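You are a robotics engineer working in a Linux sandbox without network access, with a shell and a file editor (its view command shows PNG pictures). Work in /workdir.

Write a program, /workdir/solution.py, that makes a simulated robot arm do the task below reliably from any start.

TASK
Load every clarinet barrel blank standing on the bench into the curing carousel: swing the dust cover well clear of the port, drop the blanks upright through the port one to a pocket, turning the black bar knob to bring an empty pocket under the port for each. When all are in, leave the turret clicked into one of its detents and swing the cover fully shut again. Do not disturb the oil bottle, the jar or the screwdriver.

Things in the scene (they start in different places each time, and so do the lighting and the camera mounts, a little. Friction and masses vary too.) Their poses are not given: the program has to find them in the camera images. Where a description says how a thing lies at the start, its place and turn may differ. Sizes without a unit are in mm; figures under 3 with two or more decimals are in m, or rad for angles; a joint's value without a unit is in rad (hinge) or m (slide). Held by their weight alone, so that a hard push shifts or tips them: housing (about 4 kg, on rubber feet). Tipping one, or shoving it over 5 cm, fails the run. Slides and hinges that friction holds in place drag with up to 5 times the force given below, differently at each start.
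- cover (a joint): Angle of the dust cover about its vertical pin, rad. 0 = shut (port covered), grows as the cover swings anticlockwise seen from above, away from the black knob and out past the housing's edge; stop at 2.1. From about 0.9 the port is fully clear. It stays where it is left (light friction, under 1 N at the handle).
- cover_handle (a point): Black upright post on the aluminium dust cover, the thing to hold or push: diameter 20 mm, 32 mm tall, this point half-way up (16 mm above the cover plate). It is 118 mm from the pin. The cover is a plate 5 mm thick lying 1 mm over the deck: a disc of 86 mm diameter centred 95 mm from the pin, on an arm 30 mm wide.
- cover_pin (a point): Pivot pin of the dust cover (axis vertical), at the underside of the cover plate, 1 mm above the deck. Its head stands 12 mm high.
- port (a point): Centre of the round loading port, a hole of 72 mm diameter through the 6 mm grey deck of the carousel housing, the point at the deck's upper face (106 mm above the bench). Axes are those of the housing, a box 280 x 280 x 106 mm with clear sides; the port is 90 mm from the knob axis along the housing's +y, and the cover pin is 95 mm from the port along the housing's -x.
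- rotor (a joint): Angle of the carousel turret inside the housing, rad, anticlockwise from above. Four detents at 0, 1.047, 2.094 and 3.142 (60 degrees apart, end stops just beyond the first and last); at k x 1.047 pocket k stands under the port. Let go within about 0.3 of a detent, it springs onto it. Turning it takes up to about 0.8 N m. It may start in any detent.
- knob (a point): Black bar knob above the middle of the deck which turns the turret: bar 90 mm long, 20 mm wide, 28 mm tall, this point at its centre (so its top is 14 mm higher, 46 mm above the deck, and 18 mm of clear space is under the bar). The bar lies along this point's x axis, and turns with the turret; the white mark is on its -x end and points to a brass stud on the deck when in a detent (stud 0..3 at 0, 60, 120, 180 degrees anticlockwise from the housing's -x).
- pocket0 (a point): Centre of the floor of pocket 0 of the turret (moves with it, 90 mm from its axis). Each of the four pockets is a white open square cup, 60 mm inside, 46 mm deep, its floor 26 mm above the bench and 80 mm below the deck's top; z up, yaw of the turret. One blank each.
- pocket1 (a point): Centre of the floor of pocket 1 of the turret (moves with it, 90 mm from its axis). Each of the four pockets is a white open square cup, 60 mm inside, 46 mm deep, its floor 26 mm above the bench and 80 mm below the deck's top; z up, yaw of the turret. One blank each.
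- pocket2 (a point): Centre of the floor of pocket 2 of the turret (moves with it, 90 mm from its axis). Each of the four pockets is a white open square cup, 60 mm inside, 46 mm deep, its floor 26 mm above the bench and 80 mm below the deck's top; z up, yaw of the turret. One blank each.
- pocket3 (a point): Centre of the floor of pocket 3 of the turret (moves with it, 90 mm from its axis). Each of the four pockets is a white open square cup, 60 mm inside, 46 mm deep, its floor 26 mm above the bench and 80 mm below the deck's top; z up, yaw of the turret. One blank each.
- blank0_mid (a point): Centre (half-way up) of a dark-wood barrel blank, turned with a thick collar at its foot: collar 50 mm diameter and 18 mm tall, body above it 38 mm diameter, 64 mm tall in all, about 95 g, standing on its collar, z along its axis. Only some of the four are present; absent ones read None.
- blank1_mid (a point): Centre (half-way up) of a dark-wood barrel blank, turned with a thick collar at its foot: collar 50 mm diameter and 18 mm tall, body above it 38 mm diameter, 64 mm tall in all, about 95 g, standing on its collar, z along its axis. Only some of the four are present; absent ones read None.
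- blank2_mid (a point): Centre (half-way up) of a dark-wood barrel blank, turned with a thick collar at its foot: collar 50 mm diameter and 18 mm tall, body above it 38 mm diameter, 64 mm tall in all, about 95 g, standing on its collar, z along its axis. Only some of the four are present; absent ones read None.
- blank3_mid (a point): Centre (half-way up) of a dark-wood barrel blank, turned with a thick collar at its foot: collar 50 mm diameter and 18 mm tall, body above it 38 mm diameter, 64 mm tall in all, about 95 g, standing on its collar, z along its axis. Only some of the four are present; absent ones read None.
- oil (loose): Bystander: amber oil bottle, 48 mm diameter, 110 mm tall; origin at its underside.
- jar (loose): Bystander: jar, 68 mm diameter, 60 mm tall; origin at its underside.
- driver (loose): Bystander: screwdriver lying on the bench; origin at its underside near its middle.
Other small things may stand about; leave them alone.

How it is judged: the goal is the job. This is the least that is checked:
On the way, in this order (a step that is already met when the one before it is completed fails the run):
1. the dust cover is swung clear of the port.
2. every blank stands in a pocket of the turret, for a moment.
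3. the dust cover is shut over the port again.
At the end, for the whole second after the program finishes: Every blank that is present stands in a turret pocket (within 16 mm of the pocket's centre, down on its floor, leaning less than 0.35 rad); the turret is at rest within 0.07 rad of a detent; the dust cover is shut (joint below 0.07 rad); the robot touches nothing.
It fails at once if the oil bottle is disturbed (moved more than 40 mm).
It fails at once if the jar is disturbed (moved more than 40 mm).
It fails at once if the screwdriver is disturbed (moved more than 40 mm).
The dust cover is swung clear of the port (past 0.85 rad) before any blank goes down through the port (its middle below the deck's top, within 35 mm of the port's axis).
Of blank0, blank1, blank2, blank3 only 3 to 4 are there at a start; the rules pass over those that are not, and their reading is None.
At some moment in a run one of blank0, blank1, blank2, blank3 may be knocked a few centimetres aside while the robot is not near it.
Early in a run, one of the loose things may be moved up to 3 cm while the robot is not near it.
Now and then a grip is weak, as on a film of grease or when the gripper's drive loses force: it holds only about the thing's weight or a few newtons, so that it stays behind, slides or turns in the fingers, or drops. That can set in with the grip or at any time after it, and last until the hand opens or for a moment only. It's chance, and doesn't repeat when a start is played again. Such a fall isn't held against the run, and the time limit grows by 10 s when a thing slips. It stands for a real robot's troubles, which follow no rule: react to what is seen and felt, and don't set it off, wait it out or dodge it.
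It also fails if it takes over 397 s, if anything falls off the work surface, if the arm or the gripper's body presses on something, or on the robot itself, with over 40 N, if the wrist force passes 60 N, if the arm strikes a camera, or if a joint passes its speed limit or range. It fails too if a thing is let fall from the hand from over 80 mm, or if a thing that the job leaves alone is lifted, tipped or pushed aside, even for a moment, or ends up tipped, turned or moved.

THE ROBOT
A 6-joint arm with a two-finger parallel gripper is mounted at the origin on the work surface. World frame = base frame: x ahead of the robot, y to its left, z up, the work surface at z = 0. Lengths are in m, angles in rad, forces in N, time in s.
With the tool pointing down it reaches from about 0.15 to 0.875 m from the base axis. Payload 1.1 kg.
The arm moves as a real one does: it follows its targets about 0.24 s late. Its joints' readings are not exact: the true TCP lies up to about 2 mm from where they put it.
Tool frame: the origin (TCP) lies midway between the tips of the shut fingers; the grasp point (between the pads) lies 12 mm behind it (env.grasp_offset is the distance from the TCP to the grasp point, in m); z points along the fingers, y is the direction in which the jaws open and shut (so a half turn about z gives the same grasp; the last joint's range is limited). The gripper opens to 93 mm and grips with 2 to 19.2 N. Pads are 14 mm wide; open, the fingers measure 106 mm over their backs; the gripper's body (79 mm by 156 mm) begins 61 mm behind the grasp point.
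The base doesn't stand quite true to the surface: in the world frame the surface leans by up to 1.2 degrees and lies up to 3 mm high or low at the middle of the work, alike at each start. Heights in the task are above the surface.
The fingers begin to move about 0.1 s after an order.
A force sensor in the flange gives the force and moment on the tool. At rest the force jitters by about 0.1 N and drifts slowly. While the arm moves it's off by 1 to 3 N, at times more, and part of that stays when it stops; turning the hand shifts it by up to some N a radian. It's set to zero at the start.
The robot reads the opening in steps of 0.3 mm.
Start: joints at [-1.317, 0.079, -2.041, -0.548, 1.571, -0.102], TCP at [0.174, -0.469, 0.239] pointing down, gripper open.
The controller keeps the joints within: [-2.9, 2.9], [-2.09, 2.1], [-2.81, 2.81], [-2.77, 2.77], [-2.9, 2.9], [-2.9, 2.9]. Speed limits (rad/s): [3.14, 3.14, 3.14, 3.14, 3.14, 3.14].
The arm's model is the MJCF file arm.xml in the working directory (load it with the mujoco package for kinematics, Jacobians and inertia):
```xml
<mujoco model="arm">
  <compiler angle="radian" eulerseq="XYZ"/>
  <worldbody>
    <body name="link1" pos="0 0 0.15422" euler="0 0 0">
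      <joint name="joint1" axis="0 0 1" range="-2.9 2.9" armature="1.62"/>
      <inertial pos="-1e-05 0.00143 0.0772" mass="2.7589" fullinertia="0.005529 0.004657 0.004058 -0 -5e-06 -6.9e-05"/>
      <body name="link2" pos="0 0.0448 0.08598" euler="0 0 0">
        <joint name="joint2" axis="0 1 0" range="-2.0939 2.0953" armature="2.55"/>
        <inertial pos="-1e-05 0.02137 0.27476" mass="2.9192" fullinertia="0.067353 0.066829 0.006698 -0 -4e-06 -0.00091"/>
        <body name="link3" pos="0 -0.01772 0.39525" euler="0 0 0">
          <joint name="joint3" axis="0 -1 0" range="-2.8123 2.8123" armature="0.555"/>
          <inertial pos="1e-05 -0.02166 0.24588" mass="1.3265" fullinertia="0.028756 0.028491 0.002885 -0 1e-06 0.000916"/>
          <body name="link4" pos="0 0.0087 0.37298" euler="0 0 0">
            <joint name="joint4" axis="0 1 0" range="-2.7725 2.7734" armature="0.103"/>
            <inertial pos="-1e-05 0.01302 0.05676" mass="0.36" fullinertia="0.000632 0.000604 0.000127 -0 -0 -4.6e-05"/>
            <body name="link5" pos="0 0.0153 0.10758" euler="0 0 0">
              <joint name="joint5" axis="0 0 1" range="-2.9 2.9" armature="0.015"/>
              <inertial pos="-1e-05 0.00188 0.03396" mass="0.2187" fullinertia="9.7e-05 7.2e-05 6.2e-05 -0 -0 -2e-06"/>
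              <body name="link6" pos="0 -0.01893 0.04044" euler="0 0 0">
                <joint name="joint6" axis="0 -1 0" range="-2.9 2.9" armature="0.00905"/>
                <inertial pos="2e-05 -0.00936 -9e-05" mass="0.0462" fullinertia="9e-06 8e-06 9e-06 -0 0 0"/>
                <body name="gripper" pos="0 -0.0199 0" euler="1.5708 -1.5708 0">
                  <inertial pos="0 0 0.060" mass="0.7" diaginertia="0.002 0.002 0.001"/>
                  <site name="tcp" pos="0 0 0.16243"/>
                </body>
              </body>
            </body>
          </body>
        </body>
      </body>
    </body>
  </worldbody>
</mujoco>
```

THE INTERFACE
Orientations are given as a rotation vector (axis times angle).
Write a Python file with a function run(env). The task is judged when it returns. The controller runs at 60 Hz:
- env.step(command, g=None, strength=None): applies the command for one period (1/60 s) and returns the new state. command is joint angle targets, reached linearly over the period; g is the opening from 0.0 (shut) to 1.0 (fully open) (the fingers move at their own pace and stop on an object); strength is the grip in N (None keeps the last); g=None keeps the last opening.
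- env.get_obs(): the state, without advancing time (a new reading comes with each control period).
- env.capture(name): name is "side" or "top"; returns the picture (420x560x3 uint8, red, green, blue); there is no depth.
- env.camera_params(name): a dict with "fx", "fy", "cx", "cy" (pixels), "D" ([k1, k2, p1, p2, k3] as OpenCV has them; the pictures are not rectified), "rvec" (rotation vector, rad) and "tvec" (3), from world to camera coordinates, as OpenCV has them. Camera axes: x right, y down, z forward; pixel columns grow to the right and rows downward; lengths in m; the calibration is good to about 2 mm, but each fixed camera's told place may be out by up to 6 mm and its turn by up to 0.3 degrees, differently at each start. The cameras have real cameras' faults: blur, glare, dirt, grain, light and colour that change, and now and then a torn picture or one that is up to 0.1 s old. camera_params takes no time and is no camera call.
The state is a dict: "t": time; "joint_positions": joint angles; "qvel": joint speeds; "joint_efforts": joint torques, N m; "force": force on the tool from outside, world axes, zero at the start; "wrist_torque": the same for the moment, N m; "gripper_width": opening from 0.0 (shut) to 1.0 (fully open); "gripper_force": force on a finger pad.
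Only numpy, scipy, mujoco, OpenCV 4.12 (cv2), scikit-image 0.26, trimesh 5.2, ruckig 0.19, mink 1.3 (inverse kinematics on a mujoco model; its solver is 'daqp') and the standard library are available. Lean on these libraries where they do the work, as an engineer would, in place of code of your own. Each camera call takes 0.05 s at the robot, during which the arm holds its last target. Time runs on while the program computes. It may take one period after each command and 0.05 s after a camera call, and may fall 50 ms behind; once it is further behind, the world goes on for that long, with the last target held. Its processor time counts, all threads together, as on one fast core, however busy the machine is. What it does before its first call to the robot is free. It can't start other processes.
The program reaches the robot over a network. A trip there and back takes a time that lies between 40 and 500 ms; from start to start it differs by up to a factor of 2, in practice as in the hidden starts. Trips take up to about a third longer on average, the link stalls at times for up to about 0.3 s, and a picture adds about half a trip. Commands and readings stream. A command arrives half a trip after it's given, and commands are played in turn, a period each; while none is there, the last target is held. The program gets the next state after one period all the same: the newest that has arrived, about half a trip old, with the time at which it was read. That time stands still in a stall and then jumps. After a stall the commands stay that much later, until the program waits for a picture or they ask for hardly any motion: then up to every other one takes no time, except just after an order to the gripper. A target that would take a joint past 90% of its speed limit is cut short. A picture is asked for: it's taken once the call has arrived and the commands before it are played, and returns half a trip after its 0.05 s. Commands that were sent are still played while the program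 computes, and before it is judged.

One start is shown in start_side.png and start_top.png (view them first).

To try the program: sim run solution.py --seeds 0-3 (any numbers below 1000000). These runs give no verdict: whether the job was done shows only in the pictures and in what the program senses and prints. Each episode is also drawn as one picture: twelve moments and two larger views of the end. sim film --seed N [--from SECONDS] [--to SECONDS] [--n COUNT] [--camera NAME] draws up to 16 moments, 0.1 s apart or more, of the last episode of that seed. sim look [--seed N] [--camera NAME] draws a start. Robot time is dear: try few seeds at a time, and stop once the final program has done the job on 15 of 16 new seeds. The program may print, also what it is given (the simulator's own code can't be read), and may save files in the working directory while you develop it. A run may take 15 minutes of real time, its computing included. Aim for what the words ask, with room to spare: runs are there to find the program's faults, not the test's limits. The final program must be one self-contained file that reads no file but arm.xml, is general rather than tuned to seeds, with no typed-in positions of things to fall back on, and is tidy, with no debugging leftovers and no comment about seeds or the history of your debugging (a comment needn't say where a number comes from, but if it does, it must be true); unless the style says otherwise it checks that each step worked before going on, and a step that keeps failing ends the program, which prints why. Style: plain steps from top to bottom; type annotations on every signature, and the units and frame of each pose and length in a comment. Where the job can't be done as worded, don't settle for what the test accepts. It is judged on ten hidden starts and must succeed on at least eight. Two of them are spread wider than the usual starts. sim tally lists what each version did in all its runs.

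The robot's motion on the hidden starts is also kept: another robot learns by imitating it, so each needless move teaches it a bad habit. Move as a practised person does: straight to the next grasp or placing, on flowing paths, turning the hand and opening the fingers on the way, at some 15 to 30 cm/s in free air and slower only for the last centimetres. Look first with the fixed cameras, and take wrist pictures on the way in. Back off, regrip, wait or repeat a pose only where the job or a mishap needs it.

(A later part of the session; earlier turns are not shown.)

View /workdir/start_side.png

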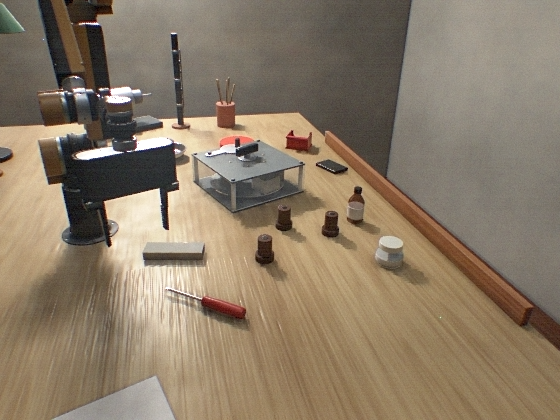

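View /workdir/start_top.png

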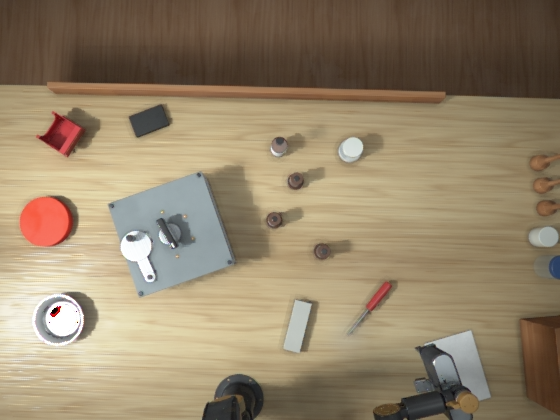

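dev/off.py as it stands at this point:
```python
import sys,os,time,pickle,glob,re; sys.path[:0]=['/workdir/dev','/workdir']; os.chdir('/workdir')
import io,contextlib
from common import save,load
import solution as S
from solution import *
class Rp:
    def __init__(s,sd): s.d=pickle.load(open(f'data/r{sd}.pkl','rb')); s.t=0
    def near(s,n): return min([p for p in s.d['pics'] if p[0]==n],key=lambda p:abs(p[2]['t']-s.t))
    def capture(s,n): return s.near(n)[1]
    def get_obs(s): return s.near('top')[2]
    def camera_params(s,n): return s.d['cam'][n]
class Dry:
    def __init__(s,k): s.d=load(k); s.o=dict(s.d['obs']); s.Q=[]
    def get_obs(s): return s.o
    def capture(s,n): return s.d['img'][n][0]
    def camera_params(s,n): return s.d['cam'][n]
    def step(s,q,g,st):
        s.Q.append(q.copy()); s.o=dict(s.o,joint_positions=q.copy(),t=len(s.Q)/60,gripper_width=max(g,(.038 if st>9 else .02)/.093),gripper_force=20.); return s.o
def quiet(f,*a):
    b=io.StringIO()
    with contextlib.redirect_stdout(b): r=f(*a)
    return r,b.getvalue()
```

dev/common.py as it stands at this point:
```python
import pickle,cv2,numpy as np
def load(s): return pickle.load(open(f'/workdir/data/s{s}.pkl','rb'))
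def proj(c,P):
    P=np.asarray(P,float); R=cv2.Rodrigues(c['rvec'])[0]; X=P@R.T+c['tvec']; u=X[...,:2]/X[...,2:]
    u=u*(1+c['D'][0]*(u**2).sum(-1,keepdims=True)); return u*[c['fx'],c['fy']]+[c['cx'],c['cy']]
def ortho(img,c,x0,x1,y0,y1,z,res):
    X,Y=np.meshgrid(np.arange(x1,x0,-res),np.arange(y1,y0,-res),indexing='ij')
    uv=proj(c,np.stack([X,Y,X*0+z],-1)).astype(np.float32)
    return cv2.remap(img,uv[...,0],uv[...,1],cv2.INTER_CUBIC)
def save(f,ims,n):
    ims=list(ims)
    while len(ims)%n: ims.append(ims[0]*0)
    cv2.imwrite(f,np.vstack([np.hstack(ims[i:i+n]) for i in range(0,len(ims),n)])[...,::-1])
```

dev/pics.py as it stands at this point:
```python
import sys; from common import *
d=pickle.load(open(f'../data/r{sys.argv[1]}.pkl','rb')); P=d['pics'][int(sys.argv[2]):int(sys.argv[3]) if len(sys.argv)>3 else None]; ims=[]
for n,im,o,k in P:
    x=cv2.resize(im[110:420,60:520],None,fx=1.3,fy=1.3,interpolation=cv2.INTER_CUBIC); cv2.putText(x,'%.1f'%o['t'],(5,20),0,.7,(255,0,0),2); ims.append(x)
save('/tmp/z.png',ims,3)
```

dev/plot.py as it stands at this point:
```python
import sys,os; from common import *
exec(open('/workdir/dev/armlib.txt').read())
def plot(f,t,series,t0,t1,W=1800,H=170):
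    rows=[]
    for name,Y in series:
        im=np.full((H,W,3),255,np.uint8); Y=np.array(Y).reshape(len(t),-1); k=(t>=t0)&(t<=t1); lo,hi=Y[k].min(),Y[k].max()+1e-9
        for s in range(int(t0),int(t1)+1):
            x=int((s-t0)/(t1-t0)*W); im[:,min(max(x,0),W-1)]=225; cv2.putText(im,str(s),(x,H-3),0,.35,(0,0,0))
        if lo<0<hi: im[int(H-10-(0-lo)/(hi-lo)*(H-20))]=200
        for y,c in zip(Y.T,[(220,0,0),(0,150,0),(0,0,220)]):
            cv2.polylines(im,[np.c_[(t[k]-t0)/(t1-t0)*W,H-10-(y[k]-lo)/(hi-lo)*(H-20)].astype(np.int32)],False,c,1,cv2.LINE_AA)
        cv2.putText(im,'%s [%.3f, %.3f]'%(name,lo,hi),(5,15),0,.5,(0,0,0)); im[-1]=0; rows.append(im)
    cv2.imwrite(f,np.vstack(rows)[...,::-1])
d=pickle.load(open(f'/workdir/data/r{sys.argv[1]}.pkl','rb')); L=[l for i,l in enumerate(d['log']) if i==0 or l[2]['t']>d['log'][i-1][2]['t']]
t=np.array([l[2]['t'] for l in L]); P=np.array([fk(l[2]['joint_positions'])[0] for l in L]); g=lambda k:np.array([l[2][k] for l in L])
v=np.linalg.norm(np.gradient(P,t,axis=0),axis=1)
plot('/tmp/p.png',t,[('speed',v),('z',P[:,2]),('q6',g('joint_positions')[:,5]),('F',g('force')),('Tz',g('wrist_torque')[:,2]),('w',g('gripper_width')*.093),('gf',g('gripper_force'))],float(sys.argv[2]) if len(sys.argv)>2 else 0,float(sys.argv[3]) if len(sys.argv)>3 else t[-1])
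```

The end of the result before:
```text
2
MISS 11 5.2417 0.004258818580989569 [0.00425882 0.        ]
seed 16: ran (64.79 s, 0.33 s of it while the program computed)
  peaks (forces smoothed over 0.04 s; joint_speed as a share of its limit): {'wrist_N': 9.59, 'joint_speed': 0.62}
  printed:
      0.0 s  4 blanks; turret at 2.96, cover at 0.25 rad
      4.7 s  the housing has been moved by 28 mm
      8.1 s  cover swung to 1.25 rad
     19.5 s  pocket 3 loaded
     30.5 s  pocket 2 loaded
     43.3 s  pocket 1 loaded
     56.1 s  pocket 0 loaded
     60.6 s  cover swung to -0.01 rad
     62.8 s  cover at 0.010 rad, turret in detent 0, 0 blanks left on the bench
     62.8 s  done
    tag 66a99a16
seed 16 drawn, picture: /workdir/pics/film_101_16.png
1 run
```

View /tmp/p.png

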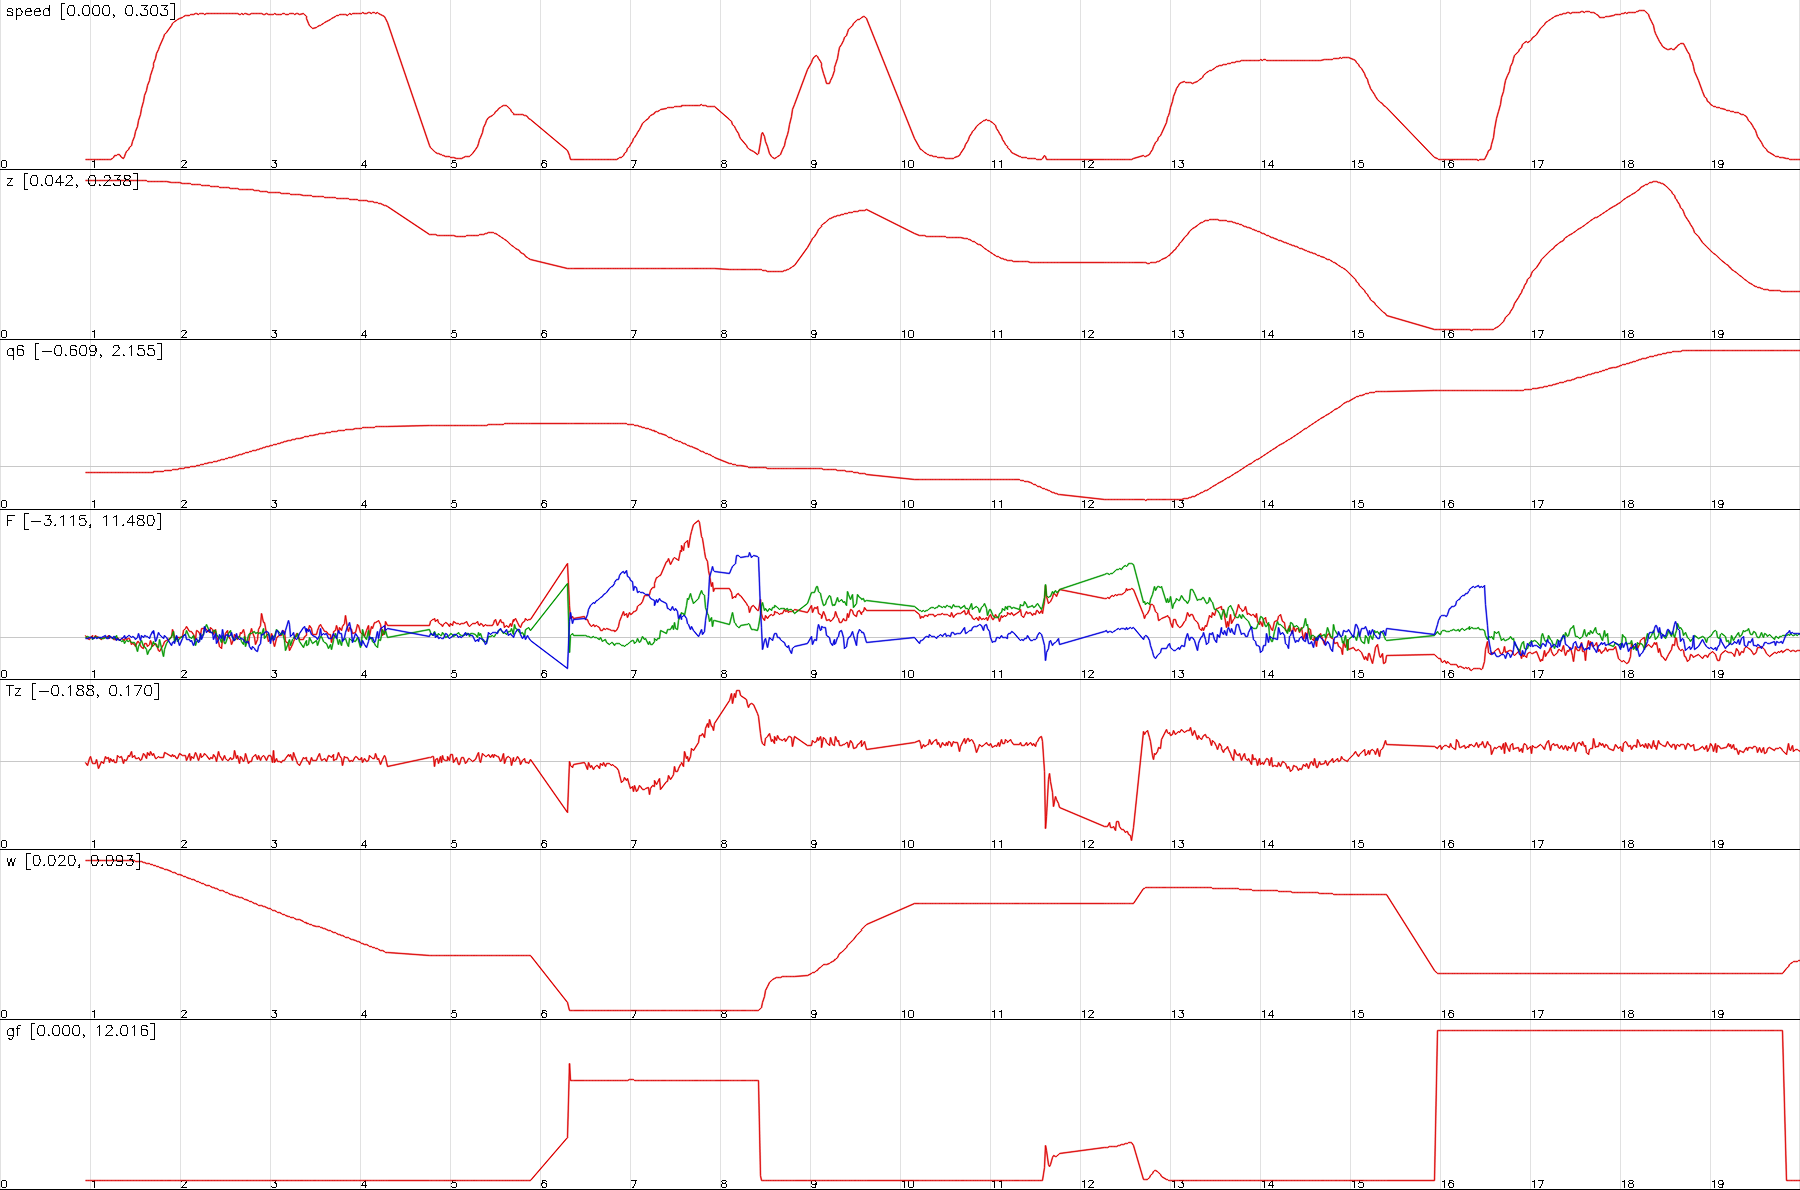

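```bash
cd /workdir && md5sum solution.py && sim run solution.py --seeds 100-103
```

```text
a331195afdab2bf4a55b5886948d3ed2  solution.py
seed 100: ran (65.43 s, 0.28 s of it while the program computed)
  peaks (forces smoothed over 0.04 s; joint_speed as a share of its limit): {'wrist_N': 19.03, 'joint_speed': 0.61}
  printed:
      0.0 s  4 blanks; turret at 2.64, cover at 0.00 rad
      8.4 s  cover swung to 1.25 rad
     20.0 s  pocket 3 loaded
     32.3 s  pocket 2 loaded
     44.5 s  pocket 1 loaded
     56.4 s  pocket 0 loaded
     61.1 s  cover swung to -0.01 rad
     63.5 s  cover at 0.000 rad, turret in detent 0, 0 blanks left on the bench
     63.5 s  done
seed 101: ran (49.13 s, 0.22 s of it while the program computed)
  peaks (forces smoothed over 0.04 s; joint_speed as a share of its limit): {'wrist_N': 20.97, 'joint_speed': 0.62}
  printed:
      0.0 s  3 blanks; turret at 1.26, cover at 0.11 rad
      7.3 s  cover swung to 1.25 rad
     18.5 s  pocket 1 loaded
     29.2 s  pocket 2 loaded
     41.1 s  pocket 3 loaded
     45.3 s  cover swung to -0.01 rad
     47.4 s  cover at 0.020 rad, turret in detent 3, 0 blanks left on the bench
     47.4 s  done
seed 102: ran (49.93 s, 0.25 s of it while the program computed)
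  peaks (forces smoothed over 0.04 s; joint_speed as a share of its limit): {'wrist_N': 12.3, 'joint_speed': 0.61}
  printed:
      0.0 s  3 blanks; turret at 0.90, cover at 0.05 rad
      7.9 s  cover swung to 1.25 rad
     18.8 s  pocket 1 loaded
     29.3 s  pocket 2 loaded
     41.5 s  pocket 3 loaded
     45.9 s  cover swung to -0.01 rad
     48.1 s  cover at 0.035 rad, turret in detent 3, 0 blanks left on the bench
     48.1 s  done
seed 103: ran (33.06 s, 3.57 s of it while the program computed)
  peaks (forces smoothed over 0.04 s; joint_speed as a share of its limit): {'wrist_N': 7.1, 'joint_speed': 0.58}
  printed:
      0.0 s  4 blanks; turret at 0.14, cover at 0.08 rad
      8.5 s  cover swung to 1.25 rad
     16.2 s  the blank was not between the fingers
     30.3 s  stopped: a blank is nowhere to be seen
seed 100 drawn, picture: /workdir/pics/film_105_100.png
seed 101 drawn, picture: /workdir/pics/film_105_101.png
seed 102 drawn, picture: /workdir/pics/film_105_102.png
seed 103 drawn, picture: /workdir/pics/film_105_103.png
4 run
```

View /workdir/pics/film_105_103.png

View /workdir/pics/film_105_102.png

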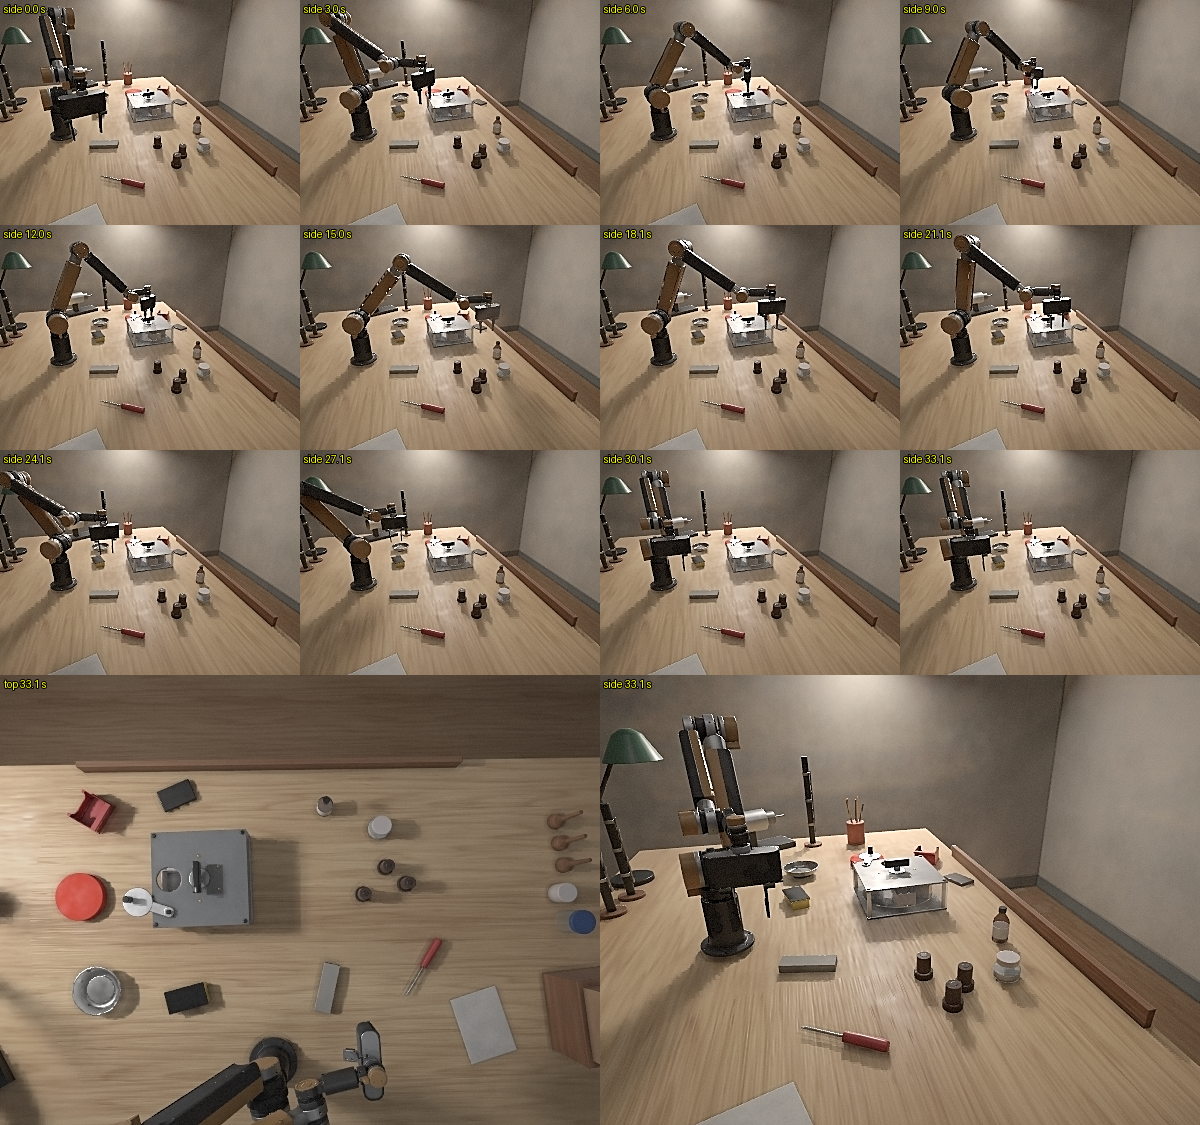

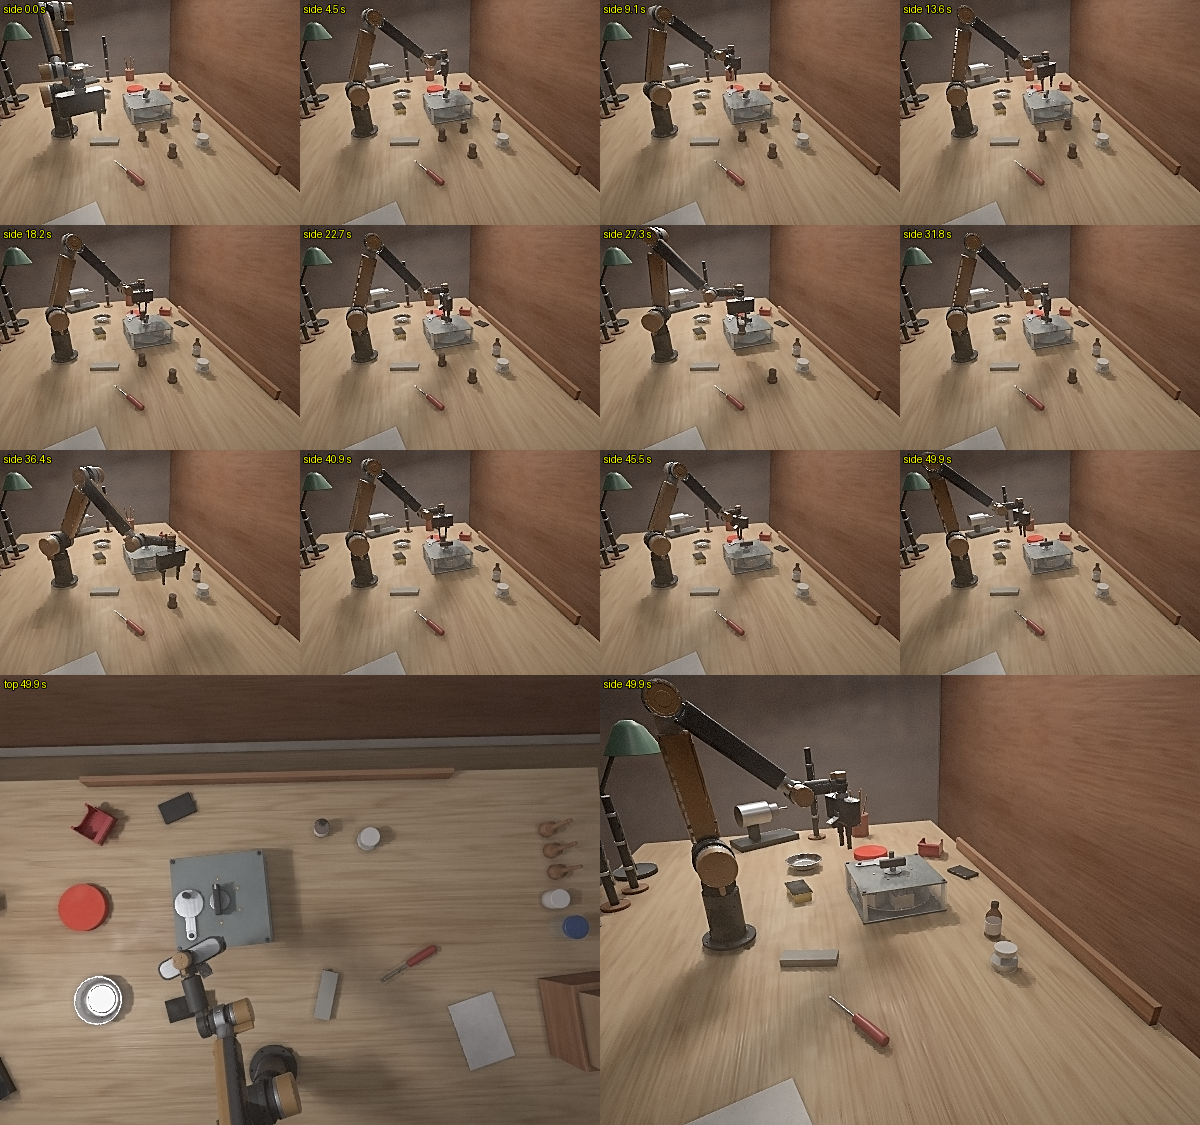

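```bash
cd /workdir && ls dev; grep -l "s%\|s{" dev/* | head; cat dev/grab* dev/col* 2>/dev/null | head -40; python -c "
import pickle; d=pickle.load(open('data/s3.pkl','rb')); print(d.keys(), {k:len(v) for k,v in d['img'].items()}); g=pickle.load(open('data/GT.pkl','rb')); print(type(g), g[3])"
```

```text
armlib.txt
common.py
drop.txt
dry.py
ex1.py
go.sh
grab.py
mk_k.py
off.py
p1_vision.py
p2_arm.py
p3_job.py
pics.py
plot.py
rec.txt
sol_v1.py
t_c2.py
t_cov.py
t_dry.py
t_gl.py
t_h.py
t_h2.py
t_he.py
t_k.py
t_k2.py
t_k3.py
t_k4.py
t_kn.py
t_mv.py
tdef.py
tk.py
tl.py
tmix.py
try.py
ts.py
tt.py
tv.py
tv2.py
v0.py
v1.py
v2.py
v3.py
zp.py
dev/common.py
import numpy as np, pickle, time, os
def run(env):
    o=env.get_obs()
    d={'obs':o,'cam':{c:env.camera_params(c) for c in('top','side')},'img':{'top':[],'side':[]},'t':[]}
    for i in range(1):
        for c in ('top','side'):
            d['img'][c].append(env.capture(c)); d['t'].append(env.get_obs()['t'])
    tag='%08x'%(abs(hash(tuple(np.round(d['cam']['top']['tvec'],6))))%2**32)
    print('tag',tag)
    pickle.dump(d,open('/workdir/data/grab_%s.pkl'%tag,'wb'))
dict_keys(['obs', 'cam', 'img', 't']) {'top': 2, 'side': 2}
<class 'list'> [array([ 0.58898308, -0.33085982,  0.        ]), array([ 0.51216353, -0.23353412,  0.        ]), array([ 0.51043006, -0.15003063,  0.        ]), array([ 0.55410525, -0.42139021,  0.        ])]
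```

```bash
cd /workdir && sim run dev/grab.py --seeds 103-182 > /tmp/out.txt; tail -2 /tmp/out.txt; python - <<'P'
import re,os
for s,tag in re.findall(r'seed (\d+): ran.*?tag (\w+)',open('/tmp/out.txt').read(),re.S): os.replace(f'/workdir/data/grab_{tag}.pkl',f'/workdir/data/s{s}.pkl')
P
cd dev; cat > t_b.py <<'P'
from off import *
rows=[]
for k in [*range(80),*range(103,183)]:
    e=Dry(k); top,side=Picture(e,'top'),Picture(e,'side'); H,hf=find_housing(top)
    r=[]
    for a,foot in find_standing(top,H,0.):
        b=match(side,side.grey,BLANK+foot,4)[0]
        if a+b>1.15: r.append((k,a,b,bottle_score(side,foot),*foot[:2]))
    rows+=r
    n=len(find_blanks(top,side,H,1.5)); kf=read_knob(top,H)[1]; cf=read_cover(top,H,0)[1]
    if k>100 and (n not in(3,4) or hf<1 or kf<.8 or cf<1.2): print(k,n,hf,kf,cf)
pickle.dump(np.array(rows),open('/tmp/rows.pkl','wb'))
R=np.array(rows); im=np.full((800,1200,3),255,np.uint8)
for k,a,b,c,x,y in R:
    far=x>.66
    cv2.circle(im,(int((a+b-1.1)*800),int(400-(c-b)*500)),3,(255,0,0) if far else (0,0,255),-1)
    if (a+b>1.4 and abs(c-b-.2)<.17) or 1.35<a+b<1.65 and c-b<.25: cv2.putText(im,'%d'%k,(int((a+b-1.1)*800)+4,int(400-(c-b)*500)),0,.4,(0,0,0))
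im[300]=0; im[:,320]=0; save('/tmp/z.png',[im],1)
P
python t_b.py
```

View /tmp/z.png

```text
    tag b8e6adea
80 run
107 5 1.7207890748977661 1.7323942184448242 2.3896539211273193
116 4 0.7053344249725342 0.3730575442314148 0.30524757504463196
150 3 1.112381935119629 0.7502802014350891 1.4722737073898315
```

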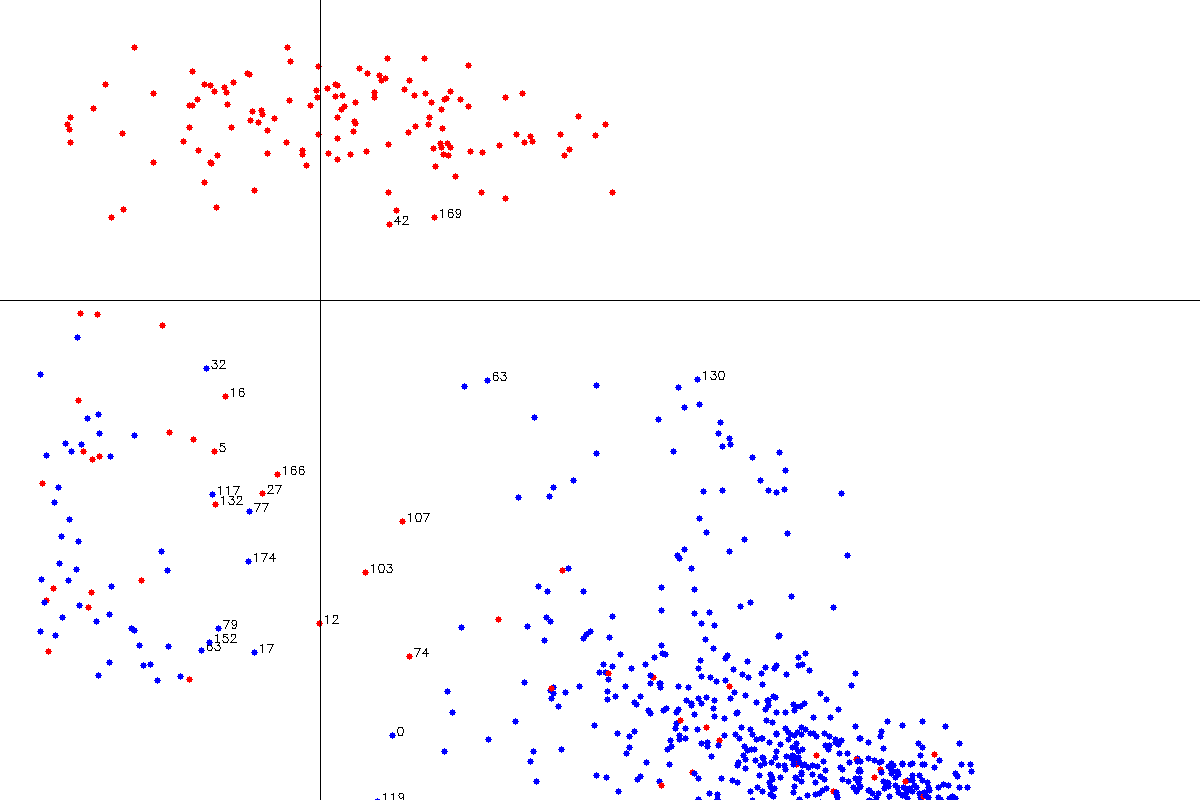

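```bash
cd /workdir/dev; cat > t_b2.py <<'P'
from off import *
R=pickle.load(open('/tmp/rows.pkl','rb')); R=R[(R[:,1]+R[:,2]>1.41)&(R[:,1]+R[:,2]<1.70)&(R[:,3]-R[:,2]<.2)]; R=R[np.argsort(R[:,1]+R[:,2])]; ims=[]
for k,a,b,c,x,y in R:
    e=Dry(int(k)); row=[]
    for n in('top','side'):
        p=Picture(e,n); u=np.rint(p.project(np.array([x,y,.04]))).astype(int); im=cv2.copyMakeBorder(e.capture(n),40,40,40,40,0)[u[1]+5:u[1]+75,u[0]+15:u[0]+65]
        z=cv2.resize(im,None,fx=3.5,fy=3.5,interpolation=cv2.INTER_CUBIC)
        for q in outline(p,BLANK+[x,y,0])[0][::2]: v=((q-u+[25.5,35.5])*3.5).astype(int); cv2.circle(z,tuple(v.tolist()),0,(0,255,0))
        row.append(z)
    z=np.hstack(row); cv2.putText(z,'%d a%.2f b%.2f c%.2f (%.2f %.2f)'%(k,a,b,c,x,y),(3,14),0,.48,(255,0,0),1); ims.append(z)
save('/tmp/z.png',ims,5)
save('/tmp/p.png',[Dry(k).capture(n) for k in(116,150) for n in('top','side')],2)
P
python t_b2.py
```

View /tmp/z.png

View /tmp/p.png

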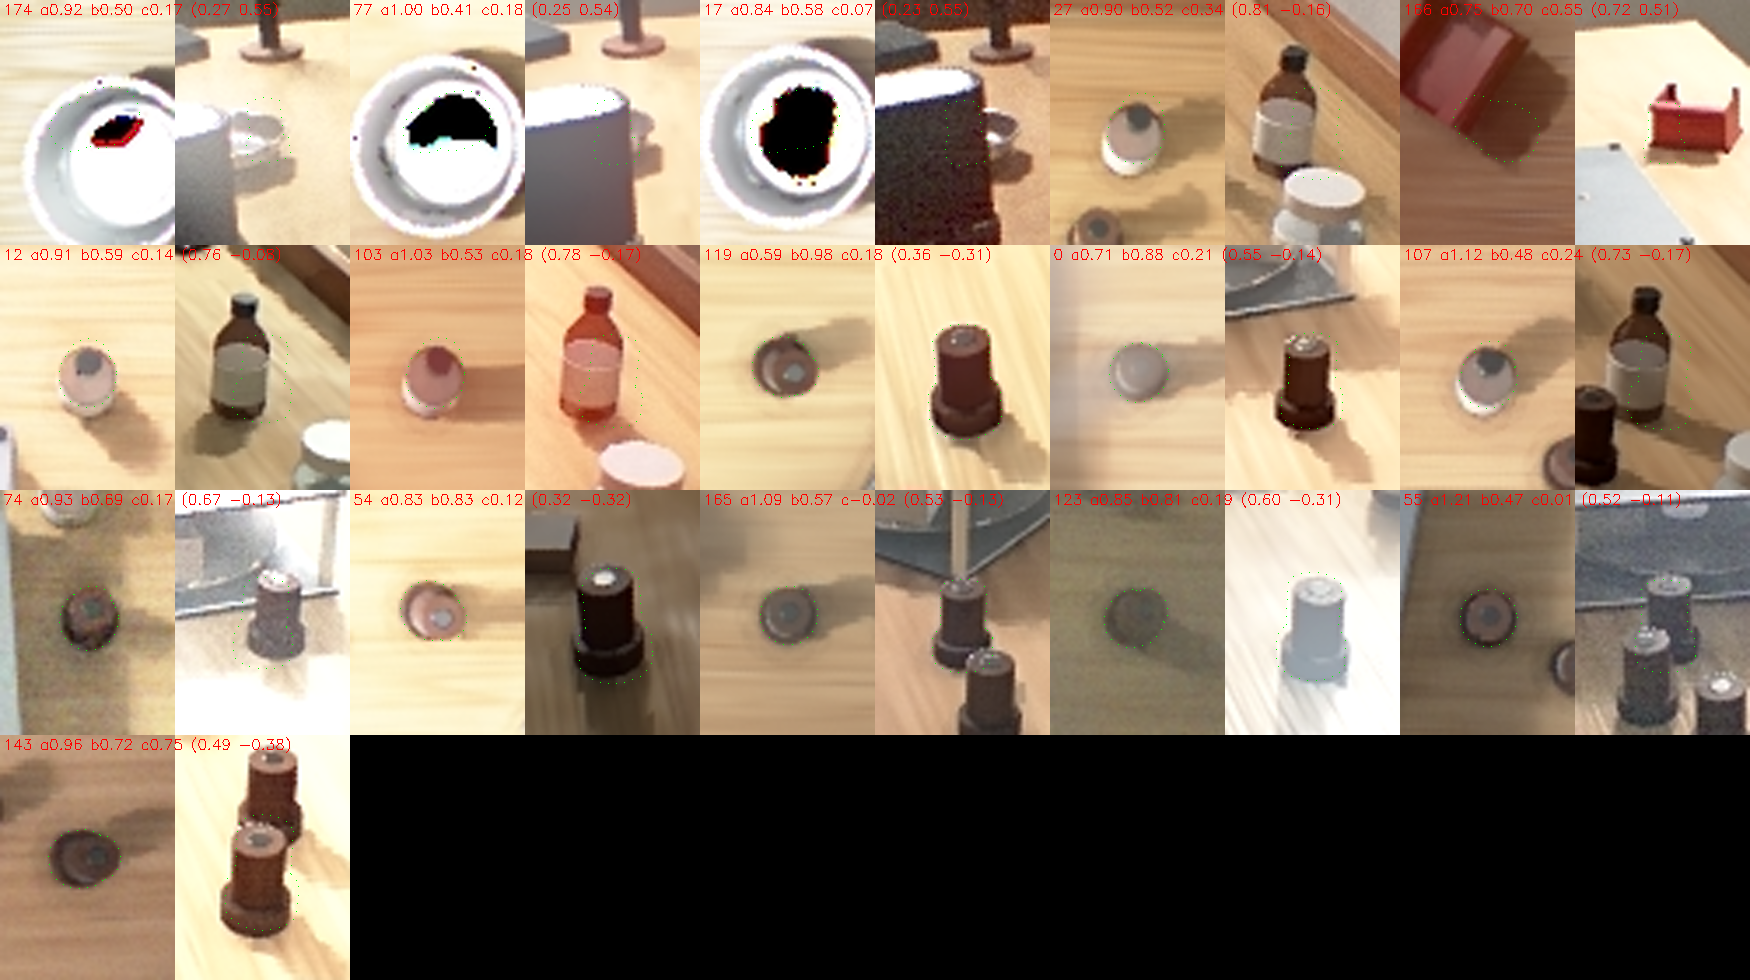

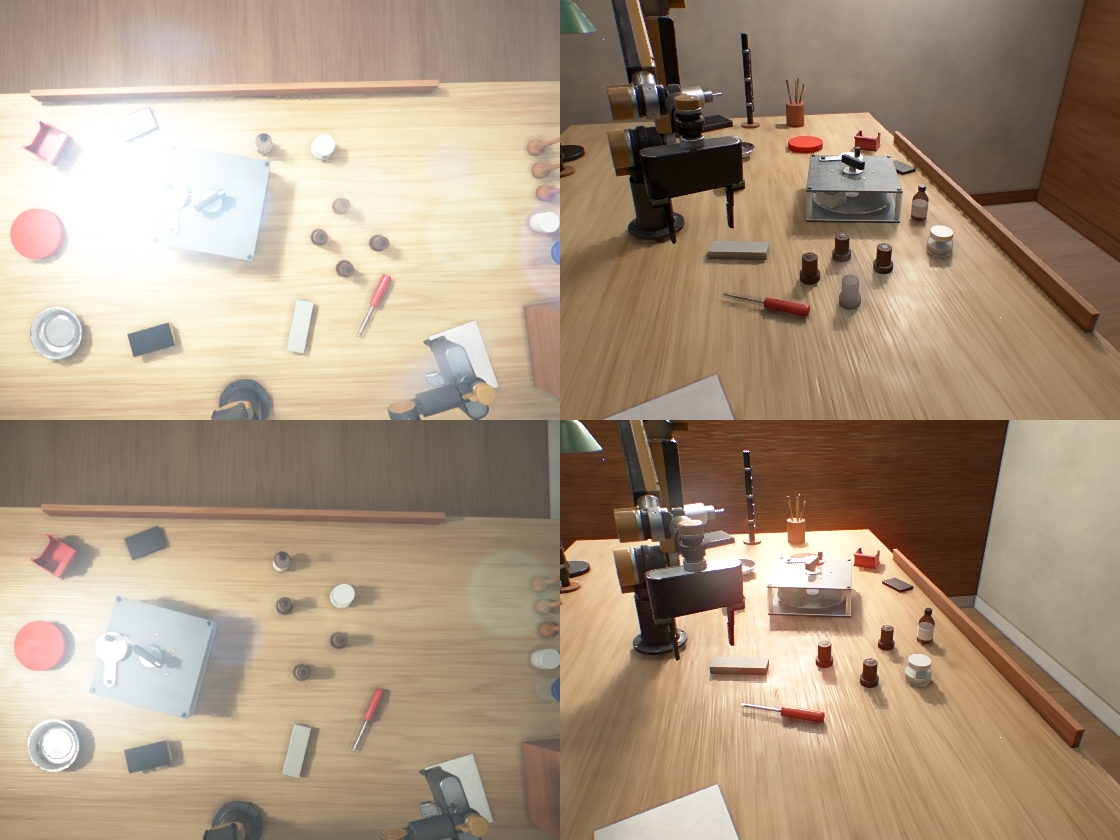

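```bash
cd /workdir/dev; cat > t_b3.py <<'P'
from off import *
R=pickle.load(open('/tmp/rows.pkl','rb')); R=R[R[:,1]+R[:,2]>1.3]; out=[]
def parts(side,foot,span):
    score, shift = match(side, side.grey, BOTTLE + foot, span)
    facing = np.r_[heading(bearing(side.eye - foot)), 0]
    axis = foot + shift + lattice((0,), (0,), np.linspace(0, 0.025, 5))
    label, neck = axis + 0.024 * facing + [0, 0, 0.025], axis + 0.012 * facing + [0, 0, 0.080]
    return score, float(side.contrast(label[None], neck[None], 0.3)[0])
k0=None
for k,a,b,c,x,y in R:
    if k!=k0: e=Dry(int(k)); top,side=Picture(e,'top'),Picture(e,'side'); k0=k
    f=np.array([x,y,0]); sh=np.r_[top.locate(top.project(f[None]+[0,0,.03]),.055)[0],0]
    out.append([k,a,b,c,x,y,*parts(side,f,8),*parts(side,sh,6),*parts(side,sh,8)])
O=np.array(out); pickle.dump(O,open('/tmp/rows2.pkl','wb'))
for j in(6,8,10):
  for w in(.3,.5):
    d=O[:,j]+w*O[:,j+1]-O[:,2]; ok=O[:,1]+O[:,2]>1.45; o=np.argsort(d[ok]); D=d[ok][o]; K=O[ok][o]
    m=(D>-.02)&(D<.45); print(j,w,[('%d%s %.2f'%(r[0],'B' if r[4]>.69 and r[1]+r[2]<1.88 else '',v)) for r,v in zip(K[m],D[m])][-60:][:40])
ims=[]
for k in(116,150,11):
    e=Dry(k); p=Picture(e,'top'); H,f=find_housing(p); r,kf=read_knob(p,H); c,cf=read_cover(p,H,0); print(k,f,r,kf,c,cf)
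    g=lattice(np.linspace(.18,-.18,600),np.linspace(.18,-.18,600),(DECK_TOP,)); P=placed(g,H)[0].reshape(600,600,3)
    x=np.exp(p.at(p.colour,P))-12; lo=np.percentile(x,.5); x=np.clip((x-lo)/(255-lo),0,1)**2*255; x=x.astype(np.uint8)
    def px(q): return tuple(int(v) for v in((.18-q[1])/.36*599,(.18-q[0])/.36*599))
    cv2.rectangle(x,px((.14,.14)),px((-.14,-.14)),(255,0,0)); cv2.circle(x,px(PIN+DISC_ARM*heading(c)),72,(255,0,0)); cv2.line(x,px((0,0)),px(-.045*heading(r)),(255,0,0)); ims.append(x)
save('/tmp/z.png',ims,3)
P
python t_b3.py
```

View /tmp/z.png

```text
6 0.3 ['126 -0.02', '51 -0.01', '13 0.01', '157 0.02', '143 0.03', '113 0.03', '146 0.03', '63 0.04', '130 0.04', '63 0.05', '42B 0.35', '169B 0.36', '65B 0.38', '114B 0.40', '67B 0.41', '40B 0.41', '138B 0.42', '135B 0.45']
6 0.5 ['51 -0.02', '172 -0.01', '157 -0.01', '113 -0.00', '130 0.02', '163 0.03', '152 0.03', '13 0.07', '143 0.08', '74 0.11', '144 0.15', '160 0.15', '146 0.22', '63 0.23', '42B 0.41', '114B 0.44']
8 0.3 ['126 -0.02', '51 -0.02', '32 -0.01', '160 0.01', '13 0.01', '113 0.03', '157 0.03', '63 0.04', '130 0.05', '63 0.06', '42B 0.36', '169B 0.37', '65B 0.38', '114B 0.40', '67B 0.42', '40B 0.42', '138B 0.42', '135B 0.44']
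8 0.5 ['63 -0.01', '113 -0.00', '157 0.00', '130 0.02', '53 0.03', '13 0.07', '74 0.12', '144 0.15', '160 0.21', '63 0.23', '42B 0.42', '114B 0.44']
10 0.3 ['126 -0.02', '51 -0.02', '32 -0.01', '160 0.01', '13 0.01', '113 0.03', '157 0.03', '63 0.04', '130 0.05', '63 0.06', '42B 0.36', '169B 0.37', '65B 0.38', '114B 0.40', '67B 0.42', '40B 0.42', '138B 0.42', '135B 0.44']
10 0.5 ['172 -0.02', '63 -0.01', '113 -0.00', '157 0.00', '163 0.00', '130 0.02', '13 0.07', '2 0.08', '30 0.09', '74 0.12', '144 0.15', '160 0.15', '160 0.21', '63 0.23', '42B 0.42', '114B 0.44']
116 0.7053344249725342 2.3200000000000025 0.3730575442314148 0.21500000000000005 0.30524757504463196
150 1.112381935119629 1.2200000000000013 0.7502802014350891 0.23500000000000007 1.4722737073898315
11 1.1061689853668213 0.16000000000000042 1.0004690885543823 0.11500000000000002 0.8524695634841919
```

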